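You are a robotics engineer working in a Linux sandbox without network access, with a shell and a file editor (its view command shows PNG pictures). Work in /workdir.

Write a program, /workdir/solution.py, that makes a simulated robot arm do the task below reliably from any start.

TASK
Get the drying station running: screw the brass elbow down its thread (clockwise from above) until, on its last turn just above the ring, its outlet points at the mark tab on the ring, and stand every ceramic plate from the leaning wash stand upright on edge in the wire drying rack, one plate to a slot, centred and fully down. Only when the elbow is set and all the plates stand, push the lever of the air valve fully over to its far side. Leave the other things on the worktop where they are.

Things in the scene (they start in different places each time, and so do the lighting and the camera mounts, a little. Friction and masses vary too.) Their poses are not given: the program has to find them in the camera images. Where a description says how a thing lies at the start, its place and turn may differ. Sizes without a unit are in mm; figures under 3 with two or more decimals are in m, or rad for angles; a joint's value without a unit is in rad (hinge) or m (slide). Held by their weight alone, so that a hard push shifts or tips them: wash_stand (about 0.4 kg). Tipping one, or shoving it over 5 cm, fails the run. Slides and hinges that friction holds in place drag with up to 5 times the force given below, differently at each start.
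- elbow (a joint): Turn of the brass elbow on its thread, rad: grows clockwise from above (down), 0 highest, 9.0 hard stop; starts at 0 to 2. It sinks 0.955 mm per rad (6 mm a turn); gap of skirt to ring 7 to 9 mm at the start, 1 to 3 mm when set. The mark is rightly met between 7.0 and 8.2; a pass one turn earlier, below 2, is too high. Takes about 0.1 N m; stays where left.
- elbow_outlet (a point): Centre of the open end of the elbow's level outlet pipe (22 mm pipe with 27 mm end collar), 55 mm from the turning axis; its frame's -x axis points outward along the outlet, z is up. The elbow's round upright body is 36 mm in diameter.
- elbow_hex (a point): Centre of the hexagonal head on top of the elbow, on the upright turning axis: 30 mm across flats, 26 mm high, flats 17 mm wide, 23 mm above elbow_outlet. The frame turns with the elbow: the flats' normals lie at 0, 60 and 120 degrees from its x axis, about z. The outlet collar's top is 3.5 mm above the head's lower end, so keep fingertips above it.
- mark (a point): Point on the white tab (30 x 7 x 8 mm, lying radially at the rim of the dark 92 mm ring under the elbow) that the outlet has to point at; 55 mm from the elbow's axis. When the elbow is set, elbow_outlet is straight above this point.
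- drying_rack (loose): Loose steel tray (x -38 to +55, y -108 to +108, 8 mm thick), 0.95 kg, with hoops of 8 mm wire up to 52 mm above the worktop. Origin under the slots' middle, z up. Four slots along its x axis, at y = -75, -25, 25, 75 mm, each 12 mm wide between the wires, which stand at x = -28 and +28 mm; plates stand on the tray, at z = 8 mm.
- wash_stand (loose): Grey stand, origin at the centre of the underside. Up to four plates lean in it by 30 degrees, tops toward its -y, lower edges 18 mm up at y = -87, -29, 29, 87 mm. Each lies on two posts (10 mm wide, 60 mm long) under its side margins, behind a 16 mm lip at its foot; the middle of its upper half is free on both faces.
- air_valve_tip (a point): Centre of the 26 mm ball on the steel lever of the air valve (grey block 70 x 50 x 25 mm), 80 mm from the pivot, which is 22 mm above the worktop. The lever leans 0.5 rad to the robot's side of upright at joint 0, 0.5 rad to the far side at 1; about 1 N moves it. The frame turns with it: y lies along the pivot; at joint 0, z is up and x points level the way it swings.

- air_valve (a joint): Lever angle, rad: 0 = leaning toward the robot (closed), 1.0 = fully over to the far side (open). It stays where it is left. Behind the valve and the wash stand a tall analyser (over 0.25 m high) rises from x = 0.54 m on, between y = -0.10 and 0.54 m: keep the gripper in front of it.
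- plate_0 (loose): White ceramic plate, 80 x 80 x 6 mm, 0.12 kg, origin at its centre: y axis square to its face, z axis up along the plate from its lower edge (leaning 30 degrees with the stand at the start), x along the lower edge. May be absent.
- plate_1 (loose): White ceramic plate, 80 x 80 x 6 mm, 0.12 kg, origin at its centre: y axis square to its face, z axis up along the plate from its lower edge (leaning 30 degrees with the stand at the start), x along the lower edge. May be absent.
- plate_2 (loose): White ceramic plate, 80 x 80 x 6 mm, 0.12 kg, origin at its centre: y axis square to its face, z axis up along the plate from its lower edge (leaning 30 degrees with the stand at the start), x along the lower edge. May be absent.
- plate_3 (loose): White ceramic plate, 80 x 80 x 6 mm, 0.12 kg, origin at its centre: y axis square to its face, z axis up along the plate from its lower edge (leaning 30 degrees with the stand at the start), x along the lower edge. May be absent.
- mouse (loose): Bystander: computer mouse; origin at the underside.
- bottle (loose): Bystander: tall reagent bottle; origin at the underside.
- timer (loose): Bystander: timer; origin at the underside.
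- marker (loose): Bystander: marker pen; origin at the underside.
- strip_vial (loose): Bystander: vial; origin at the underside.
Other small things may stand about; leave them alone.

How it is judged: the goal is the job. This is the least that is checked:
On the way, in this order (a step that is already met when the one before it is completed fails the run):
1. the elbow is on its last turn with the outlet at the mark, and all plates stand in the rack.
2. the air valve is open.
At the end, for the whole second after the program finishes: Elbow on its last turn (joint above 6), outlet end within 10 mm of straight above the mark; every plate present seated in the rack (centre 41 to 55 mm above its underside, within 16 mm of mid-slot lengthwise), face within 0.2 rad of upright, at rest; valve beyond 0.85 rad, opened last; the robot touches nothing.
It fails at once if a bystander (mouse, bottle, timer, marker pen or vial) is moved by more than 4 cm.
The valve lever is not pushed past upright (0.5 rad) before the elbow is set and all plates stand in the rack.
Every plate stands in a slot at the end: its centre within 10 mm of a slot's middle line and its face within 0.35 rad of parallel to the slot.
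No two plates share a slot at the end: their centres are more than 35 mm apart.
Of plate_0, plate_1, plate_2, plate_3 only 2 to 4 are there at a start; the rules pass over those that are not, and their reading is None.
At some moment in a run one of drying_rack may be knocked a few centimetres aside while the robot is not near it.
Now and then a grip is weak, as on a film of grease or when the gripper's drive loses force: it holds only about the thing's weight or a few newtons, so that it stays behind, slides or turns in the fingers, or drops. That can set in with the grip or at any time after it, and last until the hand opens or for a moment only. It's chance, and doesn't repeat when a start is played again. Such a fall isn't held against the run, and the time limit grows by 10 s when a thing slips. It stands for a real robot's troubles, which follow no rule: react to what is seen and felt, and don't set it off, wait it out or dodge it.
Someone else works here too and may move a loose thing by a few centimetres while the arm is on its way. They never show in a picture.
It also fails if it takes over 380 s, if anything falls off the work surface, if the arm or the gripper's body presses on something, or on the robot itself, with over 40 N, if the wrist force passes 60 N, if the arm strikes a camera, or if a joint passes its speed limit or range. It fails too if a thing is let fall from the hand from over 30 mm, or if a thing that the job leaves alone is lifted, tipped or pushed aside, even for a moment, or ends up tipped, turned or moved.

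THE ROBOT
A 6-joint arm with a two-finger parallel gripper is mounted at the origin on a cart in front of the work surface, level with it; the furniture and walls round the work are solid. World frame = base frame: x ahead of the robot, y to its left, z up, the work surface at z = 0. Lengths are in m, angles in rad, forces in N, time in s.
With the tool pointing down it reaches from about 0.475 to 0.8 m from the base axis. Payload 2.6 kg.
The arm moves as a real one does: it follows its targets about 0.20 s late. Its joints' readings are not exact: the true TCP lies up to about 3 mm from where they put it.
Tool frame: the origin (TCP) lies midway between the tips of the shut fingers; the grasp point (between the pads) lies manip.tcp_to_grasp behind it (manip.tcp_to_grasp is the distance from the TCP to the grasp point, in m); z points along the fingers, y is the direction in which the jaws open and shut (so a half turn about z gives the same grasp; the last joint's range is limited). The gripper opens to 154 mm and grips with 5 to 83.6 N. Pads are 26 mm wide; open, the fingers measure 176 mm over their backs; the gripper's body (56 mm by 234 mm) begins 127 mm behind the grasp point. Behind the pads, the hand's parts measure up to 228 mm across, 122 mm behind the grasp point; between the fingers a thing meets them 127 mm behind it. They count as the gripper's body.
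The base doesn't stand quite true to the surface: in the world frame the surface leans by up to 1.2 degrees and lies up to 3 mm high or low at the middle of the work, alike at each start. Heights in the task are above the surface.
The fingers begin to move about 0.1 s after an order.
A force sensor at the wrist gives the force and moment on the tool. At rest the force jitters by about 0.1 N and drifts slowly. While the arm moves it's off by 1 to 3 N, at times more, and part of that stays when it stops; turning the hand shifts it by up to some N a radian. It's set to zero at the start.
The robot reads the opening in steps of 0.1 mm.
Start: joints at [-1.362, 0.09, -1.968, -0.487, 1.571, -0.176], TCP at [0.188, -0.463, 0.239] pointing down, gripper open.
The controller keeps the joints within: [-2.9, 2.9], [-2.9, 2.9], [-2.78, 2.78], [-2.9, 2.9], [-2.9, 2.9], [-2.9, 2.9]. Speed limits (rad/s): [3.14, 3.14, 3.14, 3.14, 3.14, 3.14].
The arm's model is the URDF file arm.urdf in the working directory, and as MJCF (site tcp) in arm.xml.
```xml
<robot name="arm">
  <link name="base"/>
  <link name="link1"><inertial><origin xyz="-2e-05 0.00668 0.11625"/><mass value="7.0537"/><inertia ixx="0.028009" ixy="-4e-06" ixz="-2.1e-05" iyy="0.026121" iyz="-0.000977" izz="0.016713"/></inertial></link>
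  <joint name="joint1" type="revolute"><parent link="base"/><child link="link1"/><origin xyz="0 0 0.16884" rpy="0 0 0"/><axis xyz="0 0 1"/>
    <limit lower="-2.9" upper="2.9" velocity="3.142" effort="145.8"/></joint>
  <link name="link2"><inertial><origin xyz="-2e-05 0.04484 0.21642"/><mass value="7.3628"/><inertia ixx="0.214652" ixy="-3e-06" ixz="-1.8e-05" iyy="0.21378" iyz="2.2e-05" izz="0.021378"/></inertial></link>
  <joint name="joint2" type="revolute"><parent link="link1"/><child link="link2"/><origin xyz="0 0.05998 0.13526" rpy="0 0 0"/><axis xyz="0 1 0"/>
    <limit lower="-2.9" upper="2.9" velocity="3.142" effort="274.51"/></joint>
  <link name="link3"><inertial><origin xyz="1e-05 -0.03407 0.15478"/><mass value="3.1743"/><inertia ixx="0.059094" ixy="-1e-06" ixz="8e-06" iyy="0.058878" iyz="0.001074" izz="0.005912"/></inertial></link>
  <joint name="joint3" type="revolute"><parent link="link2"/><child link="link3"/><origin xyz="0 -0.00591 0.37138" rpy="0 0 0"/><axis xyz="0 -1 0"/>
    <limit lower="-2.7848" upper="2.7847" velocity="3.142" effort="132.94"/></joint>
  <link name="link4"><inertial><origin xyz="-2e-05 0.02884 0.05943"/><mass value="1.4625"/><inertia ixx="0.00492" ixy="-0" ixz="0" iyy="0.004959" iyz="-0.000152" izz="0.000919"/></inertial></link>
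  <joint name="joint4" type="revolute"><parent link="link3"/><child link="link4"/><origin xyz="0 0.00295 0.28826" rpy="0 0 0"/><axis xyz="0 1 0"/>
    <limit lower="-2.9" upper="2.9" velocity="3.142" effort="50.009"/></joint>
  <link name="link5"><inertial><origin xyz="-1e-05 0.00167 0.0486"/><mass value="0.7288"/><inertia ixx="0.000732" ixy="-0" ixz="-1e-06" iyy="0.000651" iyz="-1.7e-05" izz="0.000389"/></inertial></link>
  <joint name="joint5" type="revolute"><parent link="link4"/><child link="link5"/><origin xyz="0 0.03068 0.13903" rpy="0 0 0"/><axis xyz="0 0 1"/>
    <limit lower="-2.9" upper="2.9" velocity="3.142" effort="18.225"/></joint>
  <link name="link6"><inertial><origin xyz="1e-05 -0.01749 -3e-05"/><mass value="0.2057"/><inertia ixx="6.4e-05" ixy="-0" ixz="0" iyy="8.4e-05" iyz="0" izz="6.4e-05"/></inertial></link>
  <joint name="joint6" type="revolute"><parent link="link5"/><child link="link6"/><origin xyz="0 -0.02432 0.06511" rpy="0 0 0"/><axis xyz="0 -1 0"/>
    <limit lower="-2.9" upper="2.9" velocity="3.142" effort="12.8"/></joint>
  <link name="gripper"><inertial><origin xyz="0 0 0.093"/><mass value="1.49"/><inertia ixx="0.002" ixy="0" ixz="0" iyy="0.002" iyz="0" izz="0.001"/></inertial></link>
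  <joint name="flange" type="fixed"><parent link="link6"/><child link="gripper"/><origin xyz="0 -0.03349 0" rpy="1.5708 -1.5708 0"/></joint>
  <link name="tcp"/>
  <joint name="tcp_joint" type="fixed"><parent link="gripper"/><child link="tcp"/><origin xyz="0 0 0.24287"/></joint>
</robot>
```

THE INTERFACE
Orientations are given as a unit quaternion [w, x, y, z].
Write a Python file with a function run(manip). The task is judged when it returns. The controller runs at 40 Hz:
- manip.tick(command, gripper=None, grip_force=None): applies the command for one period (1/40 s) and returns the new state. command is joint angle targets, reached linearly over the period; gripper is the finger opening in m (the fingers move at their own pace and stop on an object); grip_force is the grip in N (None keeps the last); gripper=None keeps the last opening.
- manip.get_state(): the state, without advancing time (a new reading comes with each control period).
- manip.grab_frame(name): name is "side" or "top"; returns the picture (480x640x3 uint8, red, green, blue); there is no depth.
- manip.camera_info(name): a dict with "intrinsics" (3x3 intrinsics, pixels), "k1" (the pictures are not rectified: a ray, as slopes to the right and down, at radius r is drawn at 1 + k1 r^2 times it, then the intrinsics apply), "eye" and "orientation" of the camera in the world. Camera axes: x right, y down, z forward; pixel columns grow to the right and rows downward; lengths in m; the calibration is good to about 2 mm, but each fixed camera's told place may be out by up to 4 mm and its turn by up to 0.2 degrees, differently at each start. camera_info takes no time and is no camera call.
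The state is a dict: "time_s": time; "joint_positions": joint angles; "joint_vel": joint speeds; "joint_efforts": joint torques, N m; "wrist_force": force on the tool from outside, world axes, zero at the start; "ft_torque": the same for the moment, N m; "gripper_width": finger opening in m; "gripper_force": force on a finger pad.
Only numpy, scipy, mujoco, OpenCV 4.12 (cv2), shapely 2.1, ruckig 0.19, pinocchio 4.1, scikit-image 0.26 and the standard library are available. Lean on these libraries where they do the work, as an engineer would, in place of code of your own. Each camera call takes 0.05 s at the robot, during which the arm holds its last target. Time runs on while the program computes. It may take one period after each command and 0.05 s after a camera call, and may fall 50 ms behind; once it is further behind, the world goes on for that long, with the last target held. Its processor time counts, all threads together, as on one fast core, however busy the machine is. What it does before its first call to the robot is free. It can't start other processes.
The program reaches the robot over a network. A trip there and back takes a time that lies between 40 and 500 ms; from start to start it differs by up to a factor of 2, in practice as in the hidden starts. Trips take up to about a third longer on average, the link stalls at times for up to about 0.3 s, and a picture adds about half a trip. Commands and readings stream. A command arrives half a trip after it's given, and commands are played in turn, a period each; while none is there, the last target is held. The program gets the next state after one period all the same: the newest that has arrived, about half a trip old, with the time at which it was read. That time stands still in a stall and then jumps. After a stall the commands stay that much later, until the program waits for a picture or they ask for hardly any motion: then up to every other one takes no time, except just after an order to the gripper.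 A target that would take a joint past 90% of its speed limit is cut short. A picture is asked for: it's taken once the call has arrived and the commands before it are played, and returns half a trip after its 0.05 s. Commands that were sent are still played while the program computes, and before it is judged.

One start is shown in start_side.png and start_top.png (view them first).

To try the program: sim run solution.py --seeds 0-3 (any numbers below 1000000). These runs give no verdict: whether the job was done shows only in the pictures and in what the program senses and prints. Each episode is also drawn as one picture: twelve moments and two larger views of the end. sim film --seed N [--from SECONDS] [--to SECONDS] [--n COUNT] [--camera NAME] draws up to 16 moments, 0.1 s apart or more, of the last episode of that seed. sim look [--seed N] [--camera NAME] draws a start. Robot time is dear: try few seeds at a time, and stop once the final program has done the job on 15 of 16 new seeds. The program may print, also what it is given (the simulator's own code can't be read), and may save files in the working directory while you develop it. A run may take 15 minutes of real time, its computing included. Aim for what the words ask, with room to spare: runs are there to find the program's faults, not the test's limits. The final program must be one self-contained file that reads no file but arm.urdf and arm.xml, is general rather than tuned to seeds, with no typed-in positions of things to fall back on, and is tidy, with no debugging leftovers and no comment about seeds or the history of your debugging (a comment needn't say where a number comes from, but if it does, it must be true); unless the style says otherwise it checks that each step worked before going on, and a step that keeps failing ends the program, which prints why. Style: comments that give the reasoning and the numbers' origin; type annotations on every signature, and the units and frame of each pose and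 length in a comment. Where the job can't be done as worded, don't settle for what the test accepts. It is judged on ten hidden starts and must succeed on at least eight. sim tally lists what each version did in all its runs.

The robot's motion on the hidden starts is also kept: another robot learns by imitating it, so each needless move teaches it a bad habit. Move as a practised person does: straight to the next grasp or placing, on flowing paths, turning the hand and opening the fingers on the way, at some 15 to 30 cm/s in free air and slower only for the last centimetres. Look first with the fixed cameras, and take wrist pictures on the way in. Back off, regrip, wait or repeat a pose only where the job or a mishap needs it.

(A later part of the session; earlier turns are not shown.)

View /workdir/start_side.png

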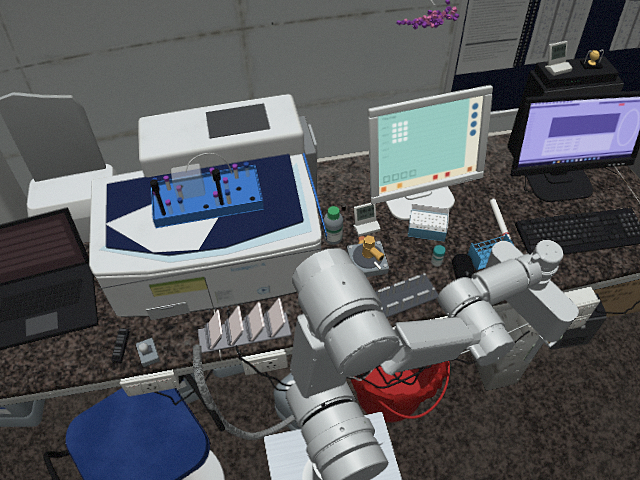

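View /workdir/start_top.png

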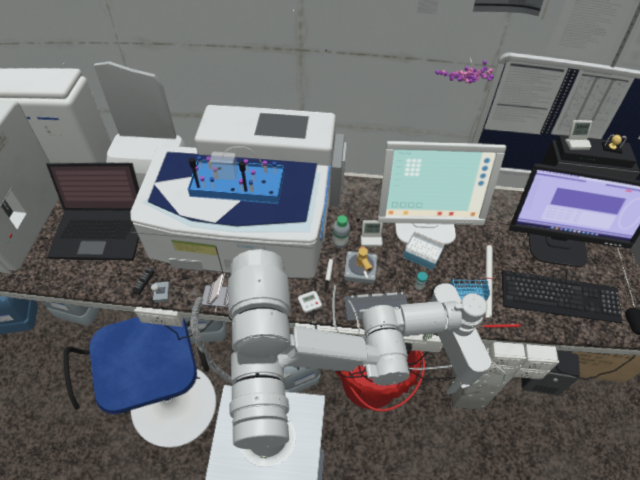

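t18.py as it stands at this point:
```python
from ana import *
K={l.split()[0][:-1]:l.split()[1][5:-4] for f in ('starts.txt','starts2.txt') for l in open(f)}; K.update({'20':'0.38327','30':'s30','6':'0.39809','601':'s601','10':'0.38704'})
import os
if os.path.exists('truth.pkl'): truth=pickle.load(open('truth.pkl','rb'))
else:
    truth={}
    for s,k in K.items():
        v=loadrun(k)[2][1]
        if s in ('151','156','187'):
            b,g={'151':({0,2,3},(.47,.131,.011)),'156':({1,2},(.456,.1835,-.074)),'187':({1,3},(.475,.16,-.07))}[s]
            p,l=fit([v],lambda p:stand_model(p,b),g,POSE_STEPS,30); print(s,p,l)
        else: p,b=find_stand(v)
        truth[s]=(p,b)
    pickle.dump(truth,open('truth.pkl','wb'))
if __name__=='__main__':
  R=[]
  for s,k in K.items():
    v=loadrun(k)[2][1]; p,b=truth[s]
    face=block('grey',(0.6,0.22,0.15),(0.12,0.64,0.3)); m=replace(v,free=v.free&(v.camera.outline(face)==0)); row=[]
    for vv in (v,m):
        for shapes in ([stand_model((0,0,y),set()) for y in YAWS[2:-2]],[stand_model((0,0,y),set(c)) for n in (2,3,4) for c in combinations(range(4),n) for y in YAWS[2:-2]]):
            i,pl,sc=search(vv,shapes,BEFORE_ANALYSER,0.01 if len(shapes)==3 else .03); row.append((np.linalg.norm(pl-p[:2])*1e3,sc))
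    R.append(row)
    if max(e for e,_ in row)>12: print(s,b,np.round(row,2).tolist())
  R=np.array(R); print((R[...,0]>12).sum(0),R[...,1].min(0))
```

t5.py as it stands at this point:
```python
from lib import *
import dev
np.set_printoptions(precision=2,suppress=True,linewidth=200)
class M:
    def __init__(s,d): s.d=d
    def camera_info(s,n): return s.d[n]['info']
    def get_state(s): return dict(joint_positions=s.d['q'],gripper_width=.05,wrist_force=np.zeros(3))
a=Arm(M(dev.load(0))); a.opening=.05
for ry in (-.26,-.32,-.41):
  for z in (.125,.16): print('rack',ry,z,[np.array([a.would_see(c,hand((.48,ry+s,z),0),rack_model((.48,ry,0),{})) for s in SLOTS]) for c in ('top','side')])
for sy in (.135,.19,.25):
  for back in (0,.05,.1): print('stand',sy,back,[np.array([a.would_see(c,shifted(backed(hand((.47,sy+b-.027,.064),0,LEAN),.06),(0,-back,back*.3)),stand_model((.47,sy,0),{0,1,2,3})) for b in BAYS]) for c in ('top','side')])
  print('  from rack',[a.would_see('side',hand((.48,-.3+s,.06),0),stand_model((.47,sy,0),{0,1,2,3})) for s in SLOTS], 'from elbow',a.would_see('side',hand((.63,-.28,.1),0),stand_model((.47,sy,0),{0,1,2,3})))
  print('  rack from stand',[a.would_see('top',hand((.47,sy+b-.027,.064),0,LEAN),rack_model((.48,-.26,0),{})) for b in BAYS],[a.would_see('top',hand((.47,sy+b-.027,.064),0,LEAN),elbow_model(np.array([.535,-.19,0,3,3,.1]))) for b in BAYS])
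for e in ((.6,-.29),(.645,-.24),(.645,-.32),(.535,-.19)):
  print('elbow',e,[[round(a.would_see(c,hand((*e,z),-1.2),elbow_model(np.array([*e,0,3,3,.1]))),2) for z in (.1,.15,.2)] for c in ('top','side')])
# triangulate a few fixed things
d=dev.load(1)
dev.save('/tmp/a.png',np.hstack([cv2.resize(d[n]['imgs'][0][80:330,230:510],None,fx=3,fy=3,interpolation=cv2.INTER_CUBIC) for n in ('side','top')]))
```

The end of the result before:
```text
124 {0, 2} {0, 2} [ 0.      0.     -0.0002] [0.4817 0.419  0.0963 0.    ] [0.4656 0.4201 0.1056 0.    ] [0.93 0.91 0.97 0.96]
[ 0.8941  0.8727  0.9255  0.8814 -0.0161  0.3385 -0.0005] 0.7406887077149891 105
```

```bash
cd /workdir && cat > t20.py <<'E'
from t18 import *
R=[];ims=[]
for s,k in K.items():
    v=loadrun(k)[2][0]; m=lambda p:rack_model(p,{}); p,l=locate(v,m,BESIDE_ANALYSER,YAWS); sh=v.share_seen(m(p)); R.append([*p,l,sh])
    if l<0.82: print(s,p.round(3),round(l,2),round(sh,2)); im=v.image[240:350,290:460].copy(); cv2.drawContours(im,cv2.findContours(v.camera.outline(m(p))[240:350,290:460].copy(),0,1)[0],-1,(255,0,0)); im=cv2.resize(im,None,fx=2.5,fy=2.5);cv2.putText(im,s,(5,20),0,.7,(255,255,0),2); ims.append(im)
R=np.array(R); print(R.min(0),R.max(0),np.median(R,0)); sheet(ims,4)
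E
python t20.py
```

```text
111 [ 0.769 -0.256  0.428] 0.54 1.0
129 [ 0.609 -0.232 -0.208] 0.38 1.0
145 [ 0.61  -0.246 -0.085] 0.34 1.0
148 [ 0.779 -0.517  0.449] 0.42 1.0
154 [ 0.76  -0.238  0.386] 0.49 1.0
163 [ 0.782 -0.511  0.552] 0.45 1.0
171 [ 0.474 -0.273 -0.062] 0.79 0.41
178 [ 0.776 -0.509  0.429] 0.39 1.0
180 [ 0.778 -0.517  0.549] 0.5 1.0
185 [ 0.781 -0.524  0.478] 0.47 1.0
[ 0.4491 -0.5245 -0.266   0.3401  0.2033] [ 0.7822 -0.1972  0.5521  0.977   1.    ] [ 0.4792 -0.3034  0.0197  0.9095  0.5081]
```

```bash
cd /workdir && md5sum solution.py && sim run solution.py --seeds 700-703 | cut -c1-220 | grep -vE "printed:|drawn"
```

```bash
cd /workdir && sim run solution.py --seeds 704-707 | cut -c1-220 | grep -vE "printed:|drawn"
```

```text
dbcb62708399c9356015da6ecb756e99  solution.py
seed 700: ran (44.78 s, 0.72 s of it while the program computed)
  peaks (forces smoothed over 0.04 s; joint_speed as a share of its limit): {'wrist_N': 30.64, 'joint_speed': 0.7}; upsets: ['drying_rack was moved 31 mm at 1.8 s', 'drying_rack knocked at 25.0 s']
    The rack has moved by 51 mm.
    Done: the outlet is +0.02 rad from the mark, the plates stand +4, +3 mm from mid-slot, and the valve is open.
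seed 701: ran (69.67 s, 1.27 s of it while the program computed)
  peaks (forces smoothed over 0.04 s; joint_speed as a share of its limit): {'wrist_N': 29.21, 'joint_speed': 0.73}; upsets: ['drying_rack was moved 23 mm at 2.4 s', 'drying_rack knocked at 51.0 s']
    The rack has moved by 14 mm.
    Done: the outlet is +0.02 rad from the mark, the plates stand +5, +3, -0, +2 mm from mid-slot, and the valve is open.
seed 702: ran (66.89 s, 0.96 s of it while the program computed)
  peaks (forces smoothed over 0.04 s; joint_speed as a share of its limit): {'wrist_N': 32.72, 'joint_speed': 0.7}; upsets: ['drying_rack knocked at 15.0 s']
    Done: the outlet is +0.00 rad from the mark, the plates stand +5, +1, +3, -0 mm from mid-slot, and the valve is open.
seed 703: ran (55.44 s, 0.92 s of it while the program computed)
  peaks (forces smoothed over 0.04 s; joint_speed as a share of its limit): {'wrist_N': 30.04, 'joint_speed': 0.71}
    Done: the outlet is +0.01 rad from the mark, the plates stand +3, +1, +2 mm from mid-slot, and the valve is open.
4 run
```

```text
seed 704: ran (54.86 s, 1.02 s of it while the program computed)
  peaks (forces smoothed over 0.04 s; joint_speed as a share of its limit): {'wrist_N': 37.42, 'joint_speed': 0.72}; upsets: ['drying_rack was moved 15 mm at 2.5 s', 'drying_rack knocked at 36.7 s']
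    The rack has moved by 26 mm.
    Done: the outlet is +0.03 rad from the mark, the plates stand +3, -1, +0 mm from mid-slot, and the valve is open.
seed 705: ran (56.82 s, 1.2 s of it while the program computed)
  peaks (forces smoothed over 0.04 s; joint_speed as a share of its limit): {'wrist_N': 24.58, 'joint_speed': 0.71}; upsets: ['drying_rack was moved 32 mm at 2.0 s', 'drying_rack knocked at 39.9 s']
    Mishap: the rack is not where it was.
    The rack has moved by 30 mm.
    Done: the outlet is +0.02 rad from the mark, the plates stand +6, -1, +1 mm from mid-slot, and the valve is open.
seed 706: ran (56.79 s, 1.03 s of it while the program computed)
  peaks (forces smoothed over 0.04 s; joint_speed as a share of its limit): {'wrist_N': 32.63, 'joint_speed': 0.72}; upsets: ['drying_rack knocked at 38.4 s']
    The rack has moved by 17 mm.
    Done: the outlet is +0.03 rad from the mark, the plates stand +2, +0, -1 mm from mid-slot, and the valve is open.
seed 707: ran (54.25 s, 1.27 s of it while the program computed)
  peaks (forces smoothed over 0.04 s; joint_speed as a share of its limit): {'wrist_N': 33.95, 'joint_speed': 0.73}; upsets: ['drying_rack knocked at 51.0 s']
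    The rack has moved by 22 mm.
    Done: the outlet is +0.04 rad from the mark, the plates stand +5, +0, +2 mm from mid-slot, and the valve is open.
4 run
```

```bash
cd /workdir && sim run solution.py --seeds 708-711 | cut -c1-220 | grep -vE "printed:|drawn"
```

```bash
cd /workdir && sim run solution.py --seeds 712-715 | cut -c1-220 | grep -vE "printed:|drawn"
```

```text
seed 708: ran (60.61 s, 1.09 s of it while the program computed)
  peaks (forces smoothed over 0.04 s; joint_speed as a share of its limit): {'wrist_N': 23.15, 'joint_speed': 0.7}; upsets: ['drying_rack knocked at 24.7 s']
    The rack has moved by 43 mm.
    Mishap: a plate stands +13 mm from the middle of its slot.
    Done: the outlet is +0.01 rad from the mark, the plates stand +1, +3, +4 mm from mid-slot, and the valve is open.
seed 709: ran (43.56 s, 0.87 s of it while the program computed)
  peaks (forces smoothed over 0.04 s; joint_speed as a share of its limit): {'wrist_N': 28.43, 'joint_speed': 0.74}; upsets: ['drying_rack was moved 29 mm at 2.3 s']
    Done: the outlet is +0.02 rad from the mark, the plates stand +5, +1 mm from mid-slot, and the valve is open.
seed 710: ran (54.21 s, 1.09 s of it while the program computed)
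  peaks (forces smoothed over 0.04 s; joint_speed as a share of its limit): {'wrist_N': 22.56, 'joint_speed': 0.74}; upsets: ['drying_rack knocked at 36.7 s']
    The rack has moved by 20 mm.
    Done: the outlet is +0.01 rad from the mark, the plates stand +6, -1, -1 mm from mid-slot, and the valve is open.
seed 711: ran (76.82 s, 1.92 s of it while the program computed)
  peaks (forces smoothed over 0.04 s; joint_speed as a share of its limit): {'wrist_N': 27.93, 'joint_speed': 0.71}; upsets: ['drying_rack was moved 17 mm at 2.0 s']
    Mishap: the plate slipped out of the fingers.
    Found a stray plate at [0.462 0.144 0.055], 1.10 rad from flat.
    Done: the outlet is +0.01 rad from the mark, the plates stand +5, -3, +3, -3 mm from mid-slot, and the valve is open.
4 run
```

```text
seed 712: ran (75.63 s, 1.75 s of it while the program computed)
  peaks (forces smoothed over 0.04 s; joint_speed as a share of its limit): {'wrist_N': 22.57, 'joint_speed': 0.71}; upsets: ['drying_rack was moved 18 mm at 2.5 s']
    Mishap: the plate slipped out of the fingers.
    Found a stray plate at [0.469 0.059 0.054], 1.11 rad from flat.
    Done: the outlet is +0.02 rad from the mark, the plates stand +6, +4, +4, +6 mm from mid-slot, and the valve is open.
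seed 713: ran (45.01 s, 0.82 s of it while the program computed)
  peaks (forces smoothed over 0.04 s; joint_speed as a share of its limit): {'wrist_N': 24.66, 'joint_speed': 0.7}; upsets: ['drying_rack was moved 25 mm at 2.3 s']
    Done: the outlet is +0.03 rad from the mark, the plates stand +8, -3 mm from mid-slot, and the valve is open.
seed 714: ran (60.27 s, 0.96 s of it while the program computed)
  peaks (forces smoothed over 0.04 s; joint_speed as a share of its limit): {'wrist_N': 20.28, 'joint_speed': 0.73}
    Done: the outlet is +0.01 rad from the mark, the plates stand +2, -1 mm from mid-slot, and the valve is open.
seed 715: ran (44.32 s, 0.65 s of it while the program computed)
  peaks (forces smoothed over 0.04 s; joint_speed as a share of its limit): {'wrist_N': 34.2, 'joint_speed': 0.71}; upsets: ['drying_rack was moved 33 mm at 2.5 s']
    Done: the outlet is +0.02 rad from the mark, the plates stand +3, +4 mm from mid-slot, and the valve is open.
4 run
```

```bash
cd /workdir && python - <<'E'
import cv2,glob,numpy as np
ims=[]
for s in range(700,716):
    f=sorted(glob.glob(f'pics/film_*_{s}.png'))[-1]; im=cv2.imread(f); c=im[675+205:675+300,130:440]
    c=cv2.resize(c,None,fx=2,fy=2,interpolation=cv2.INTER_CUBIC); cv2.putText(c,str(s),(5,22),0,.8,(0,255,255),2); ims.append(c)
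while len(ims)%3: ims.append(0*ims[0])
cv2.imwrite('/tmp/a.png',np.vstack([np.hstack(ims[i:i+3]) for i in range(0,len(ims),3)]))
ims=[]
for s in range(700,716):
    f=sorted(glob.glob(f'pics/film_*_{s}.png'))[-1]; im=cv2.imread(f); c=im[675+190:675+350,600+90:600+440]
    c=cv2.resize(c,None,fx=1.4,fy=1.4,interpolation=cv2.INTER_CUBIC); cv2.putText(c,str(s),(5,22),0,.8,(0,255,255),2); ims.append(c)
cv2.imwrite('/tmp/b.png',np.vstack([np.hstack(ims[i:i+4]) for i in range(0,16,4)]))
E
sim tally | tail -12
```

View /tmp/a.png

View /tmp/b.png

```text
version 15, starts.py: 100 runs, on seeds 100-199; peak wrist force 0 N, highest fall 0 mm, largest shift of a thing to be left alone 0 mm
version 16, stay.py: 3 runs, on seeds 23-25; peak wrist force 30 N, highest fall 5 mm, largest shift of a thing to be left alone 10 mm
version 17, solution.py: 4 runs, on seeds 200-203; peak wrist force 31 N, highest fall 0 mm, largest shift of a thing to be left alone 7 mm
version 18, solution.py: 8 runs, on seeds 300-307; peak wrist force 32 N, highest fall 0 mm, largest shift of a thing to be left alone 8 mm
version 19, solution.py: 8 runs, on seeds 400-407; peak wrist force 38 N, highest fall 0 mm, largest shift of a thing to be left alone 19 mm
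version 20, solution.py: 8 runs, on seeds 500-507; peak wrist force 63 N, highest fall 0 mm, largest shift of a thing to be left alone 14 mm
version 21, bump2.py: 2 runs, on seeds 27-28; peak wrist force 31 N, highest fall 0 mm, largest shift of a thing to be left alone 10 mm
version 22, bump2.py: 2 runs, on seeds 27,29; peak wrist force 36 N, highest fall 3 mm, largest shift of a thing to be left alone 134 mm
version 23, flat.py: 1 runs, on seeds 4; peak wrist force 29 N, highest fall 6 mm, largest shift of a thing to be left alone 13 mm
version 24, bump2.py: 4 runs, on seeds 27,30-31; peak wrist force 32 N, highest fall 758 mm, largest shift of a thing to be left alone 960 mm
version 25, solution.py: 4 runs, on seeds 600-603; peak wrist force 26 N, highest fall 0 mm, largest shift of a thing to be left alone 5 mm
version 26, solution.py as it stands: 16 runs, on seeds 700-715; peak wrist force 37 N, highest fall 0 mm, largest shift of a thing to be left alone 26 mm
```

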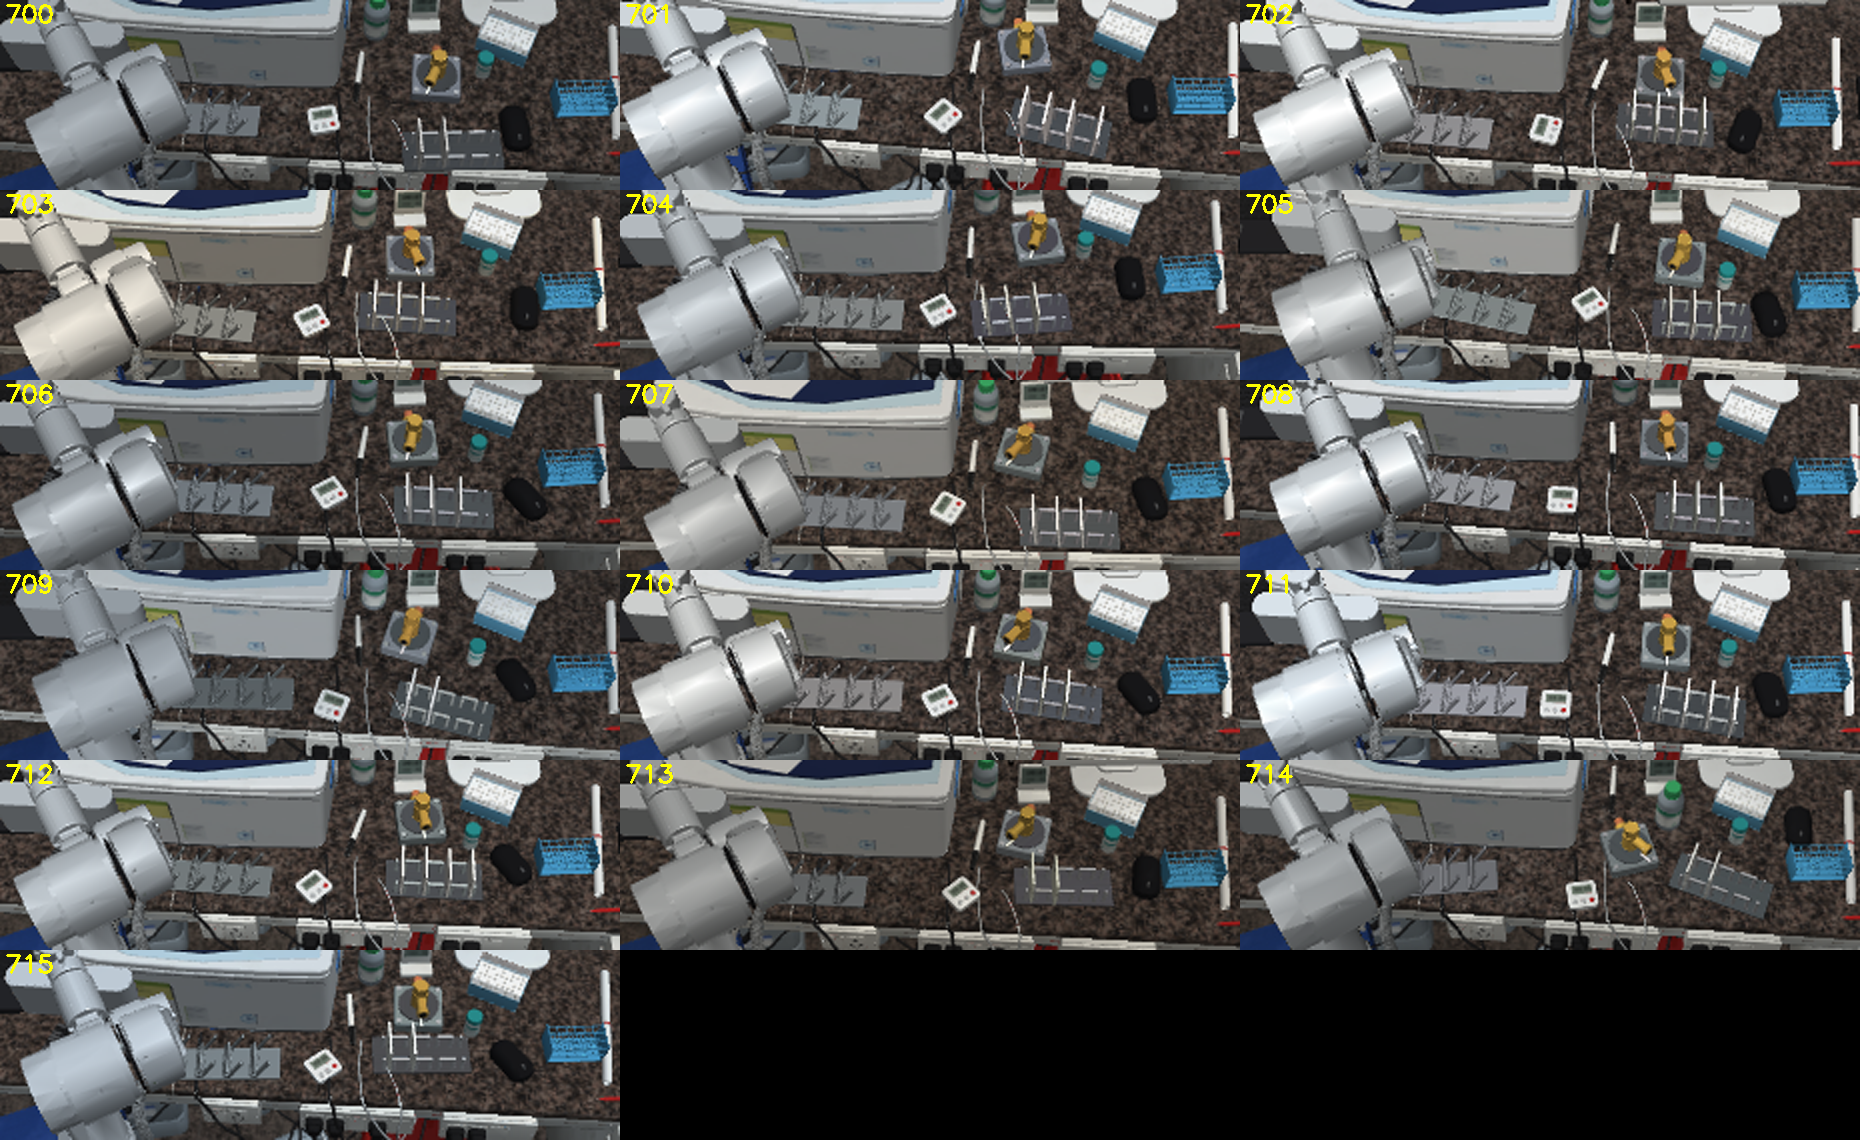

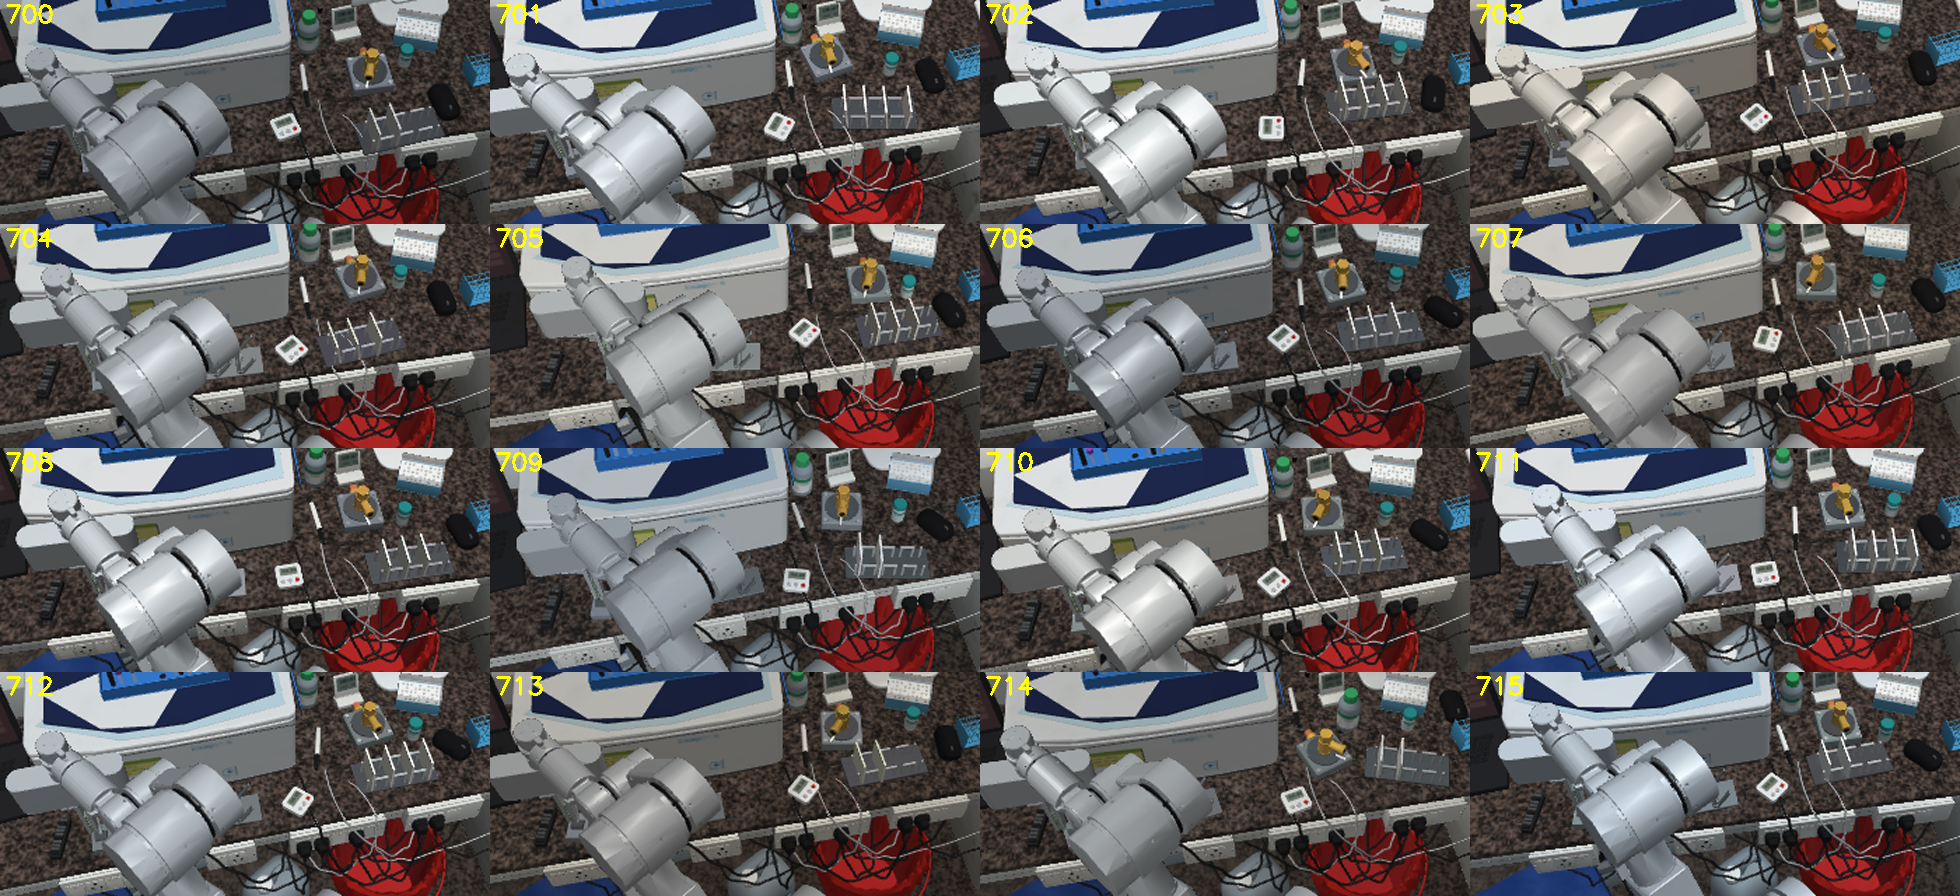

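```bash
cd /workdir && sim tally | cut -c1-230; sim --help 2>&1 | head -30; ls pics | grep -E "_(30|27|31)\.png"
```

```bash
cd /workdir && python - <<'E'
import cv2,glob,numpy as np
ims=[]
for s in range(700,716):
    f=sorted(glob.glob(f'pics/film_*_{s}.png'))[-1]; 
    print(f)
E
for s in 700 711 712; do sim film --seed $s --from 0 --to 0.1 --n 1 --camera top | tail -1; done
```

```text
versions 1-14: 81 runs
version 15, starts.py: 100 runs, on seeds 100-199; peak wrist force 0 N, highest fall 0 mm, largest shift of a thing to be left alone 0 mm
version 16, stay.py: 3 runs, on seeds 23-25; peak wrist force 30 N, highest fall 5 mm, largest shift of a thing to be left alone 10 mm
version 17, solution.py: 4 runs, on seeds 200-203; peak wrist force 31 N, highest fall 0 mm, largest shift of a thing to be left alone 7 mm
version 18, solution.py: 8 runs, on seeds 300-307; peak wrist force 32 N, highest fall 0 mm, largest shift of a thing to be left alone 8 mm
version 19, solution.py: 8 runs, on seeds 400-407; peak wrist force 38 N, highest fall 0 mm, largest shift of a thing to be left alone 19 mm
version 20, solution.py: 8 runs, on seeds 500-507; peak wrist force 63 N, highest fall 0 mm, largest shift of a thing to be left alone 14 mm
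version 21, bump2.py: 2 runs, on seeds 27-28; peak wrist force 31 N, highest fall 0 mm, largest shift of a thing to be left alone 10 mm
version 22, bump2.py: 2 runs, on seeds 27,29; peak wrist force 36 N, highest fall 3 mm, largest shift of a thing to be left alone 134 mm
version 23, flat.py: 1 runs, on seeds 4; peak wrist force 29 N, highest fall 6 mm, largest shift of a thing to be left alone 13 mm
version 24, bump2.py: 4 runs, on seeds 27,30-31; peak wrist force 32 N, highest fall 758 mm, largest shift of a thing to be left alone 960 mm
version 25, solution.py: 4 runs, on seeds 600-603; peak wrist force 26 N, highest fall 0 mm, largest shift of a thing to be left alone 5 mm
version 26, solution.py as it stands: 16 runs, on seeds 700-715; peak wrist force 37 N, highest fall 0 mm, largest shift of a thing to be left alone 26 mm
usage: sim [-h] {run,look,film,tally} ...

positional arguments:
  {run,look,film,tally}

options:
  -h, --help            show this help message and exit
film_150_27.png
film_152_27.png
film_156_27.png
film_156_30.png
film_156_31.png
film_157_30.png
film_165_30.png
```

```text
pics/film_229_700.png
pics/film_229_701.png
pics/film_229_702.png
pics/film_229_703.png
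pics/film_233_704.png
pics/film_233_705.png
pics/film_233_706.png
pics/film_233_707.png
pics/film_237_708.png
pics/film_237_709.png
pics/film_237_710.png
pics/film_237_711.png
pics/film_241_712.png
pics/film_241_713.png
pics/film_241_714.png
pics/film_241_715.png
picture: /workdir/pics/part_1_700.png
picture: /workdir/pics/part_2_711.png
picture: /workdir/pics/part_3_712.png
```

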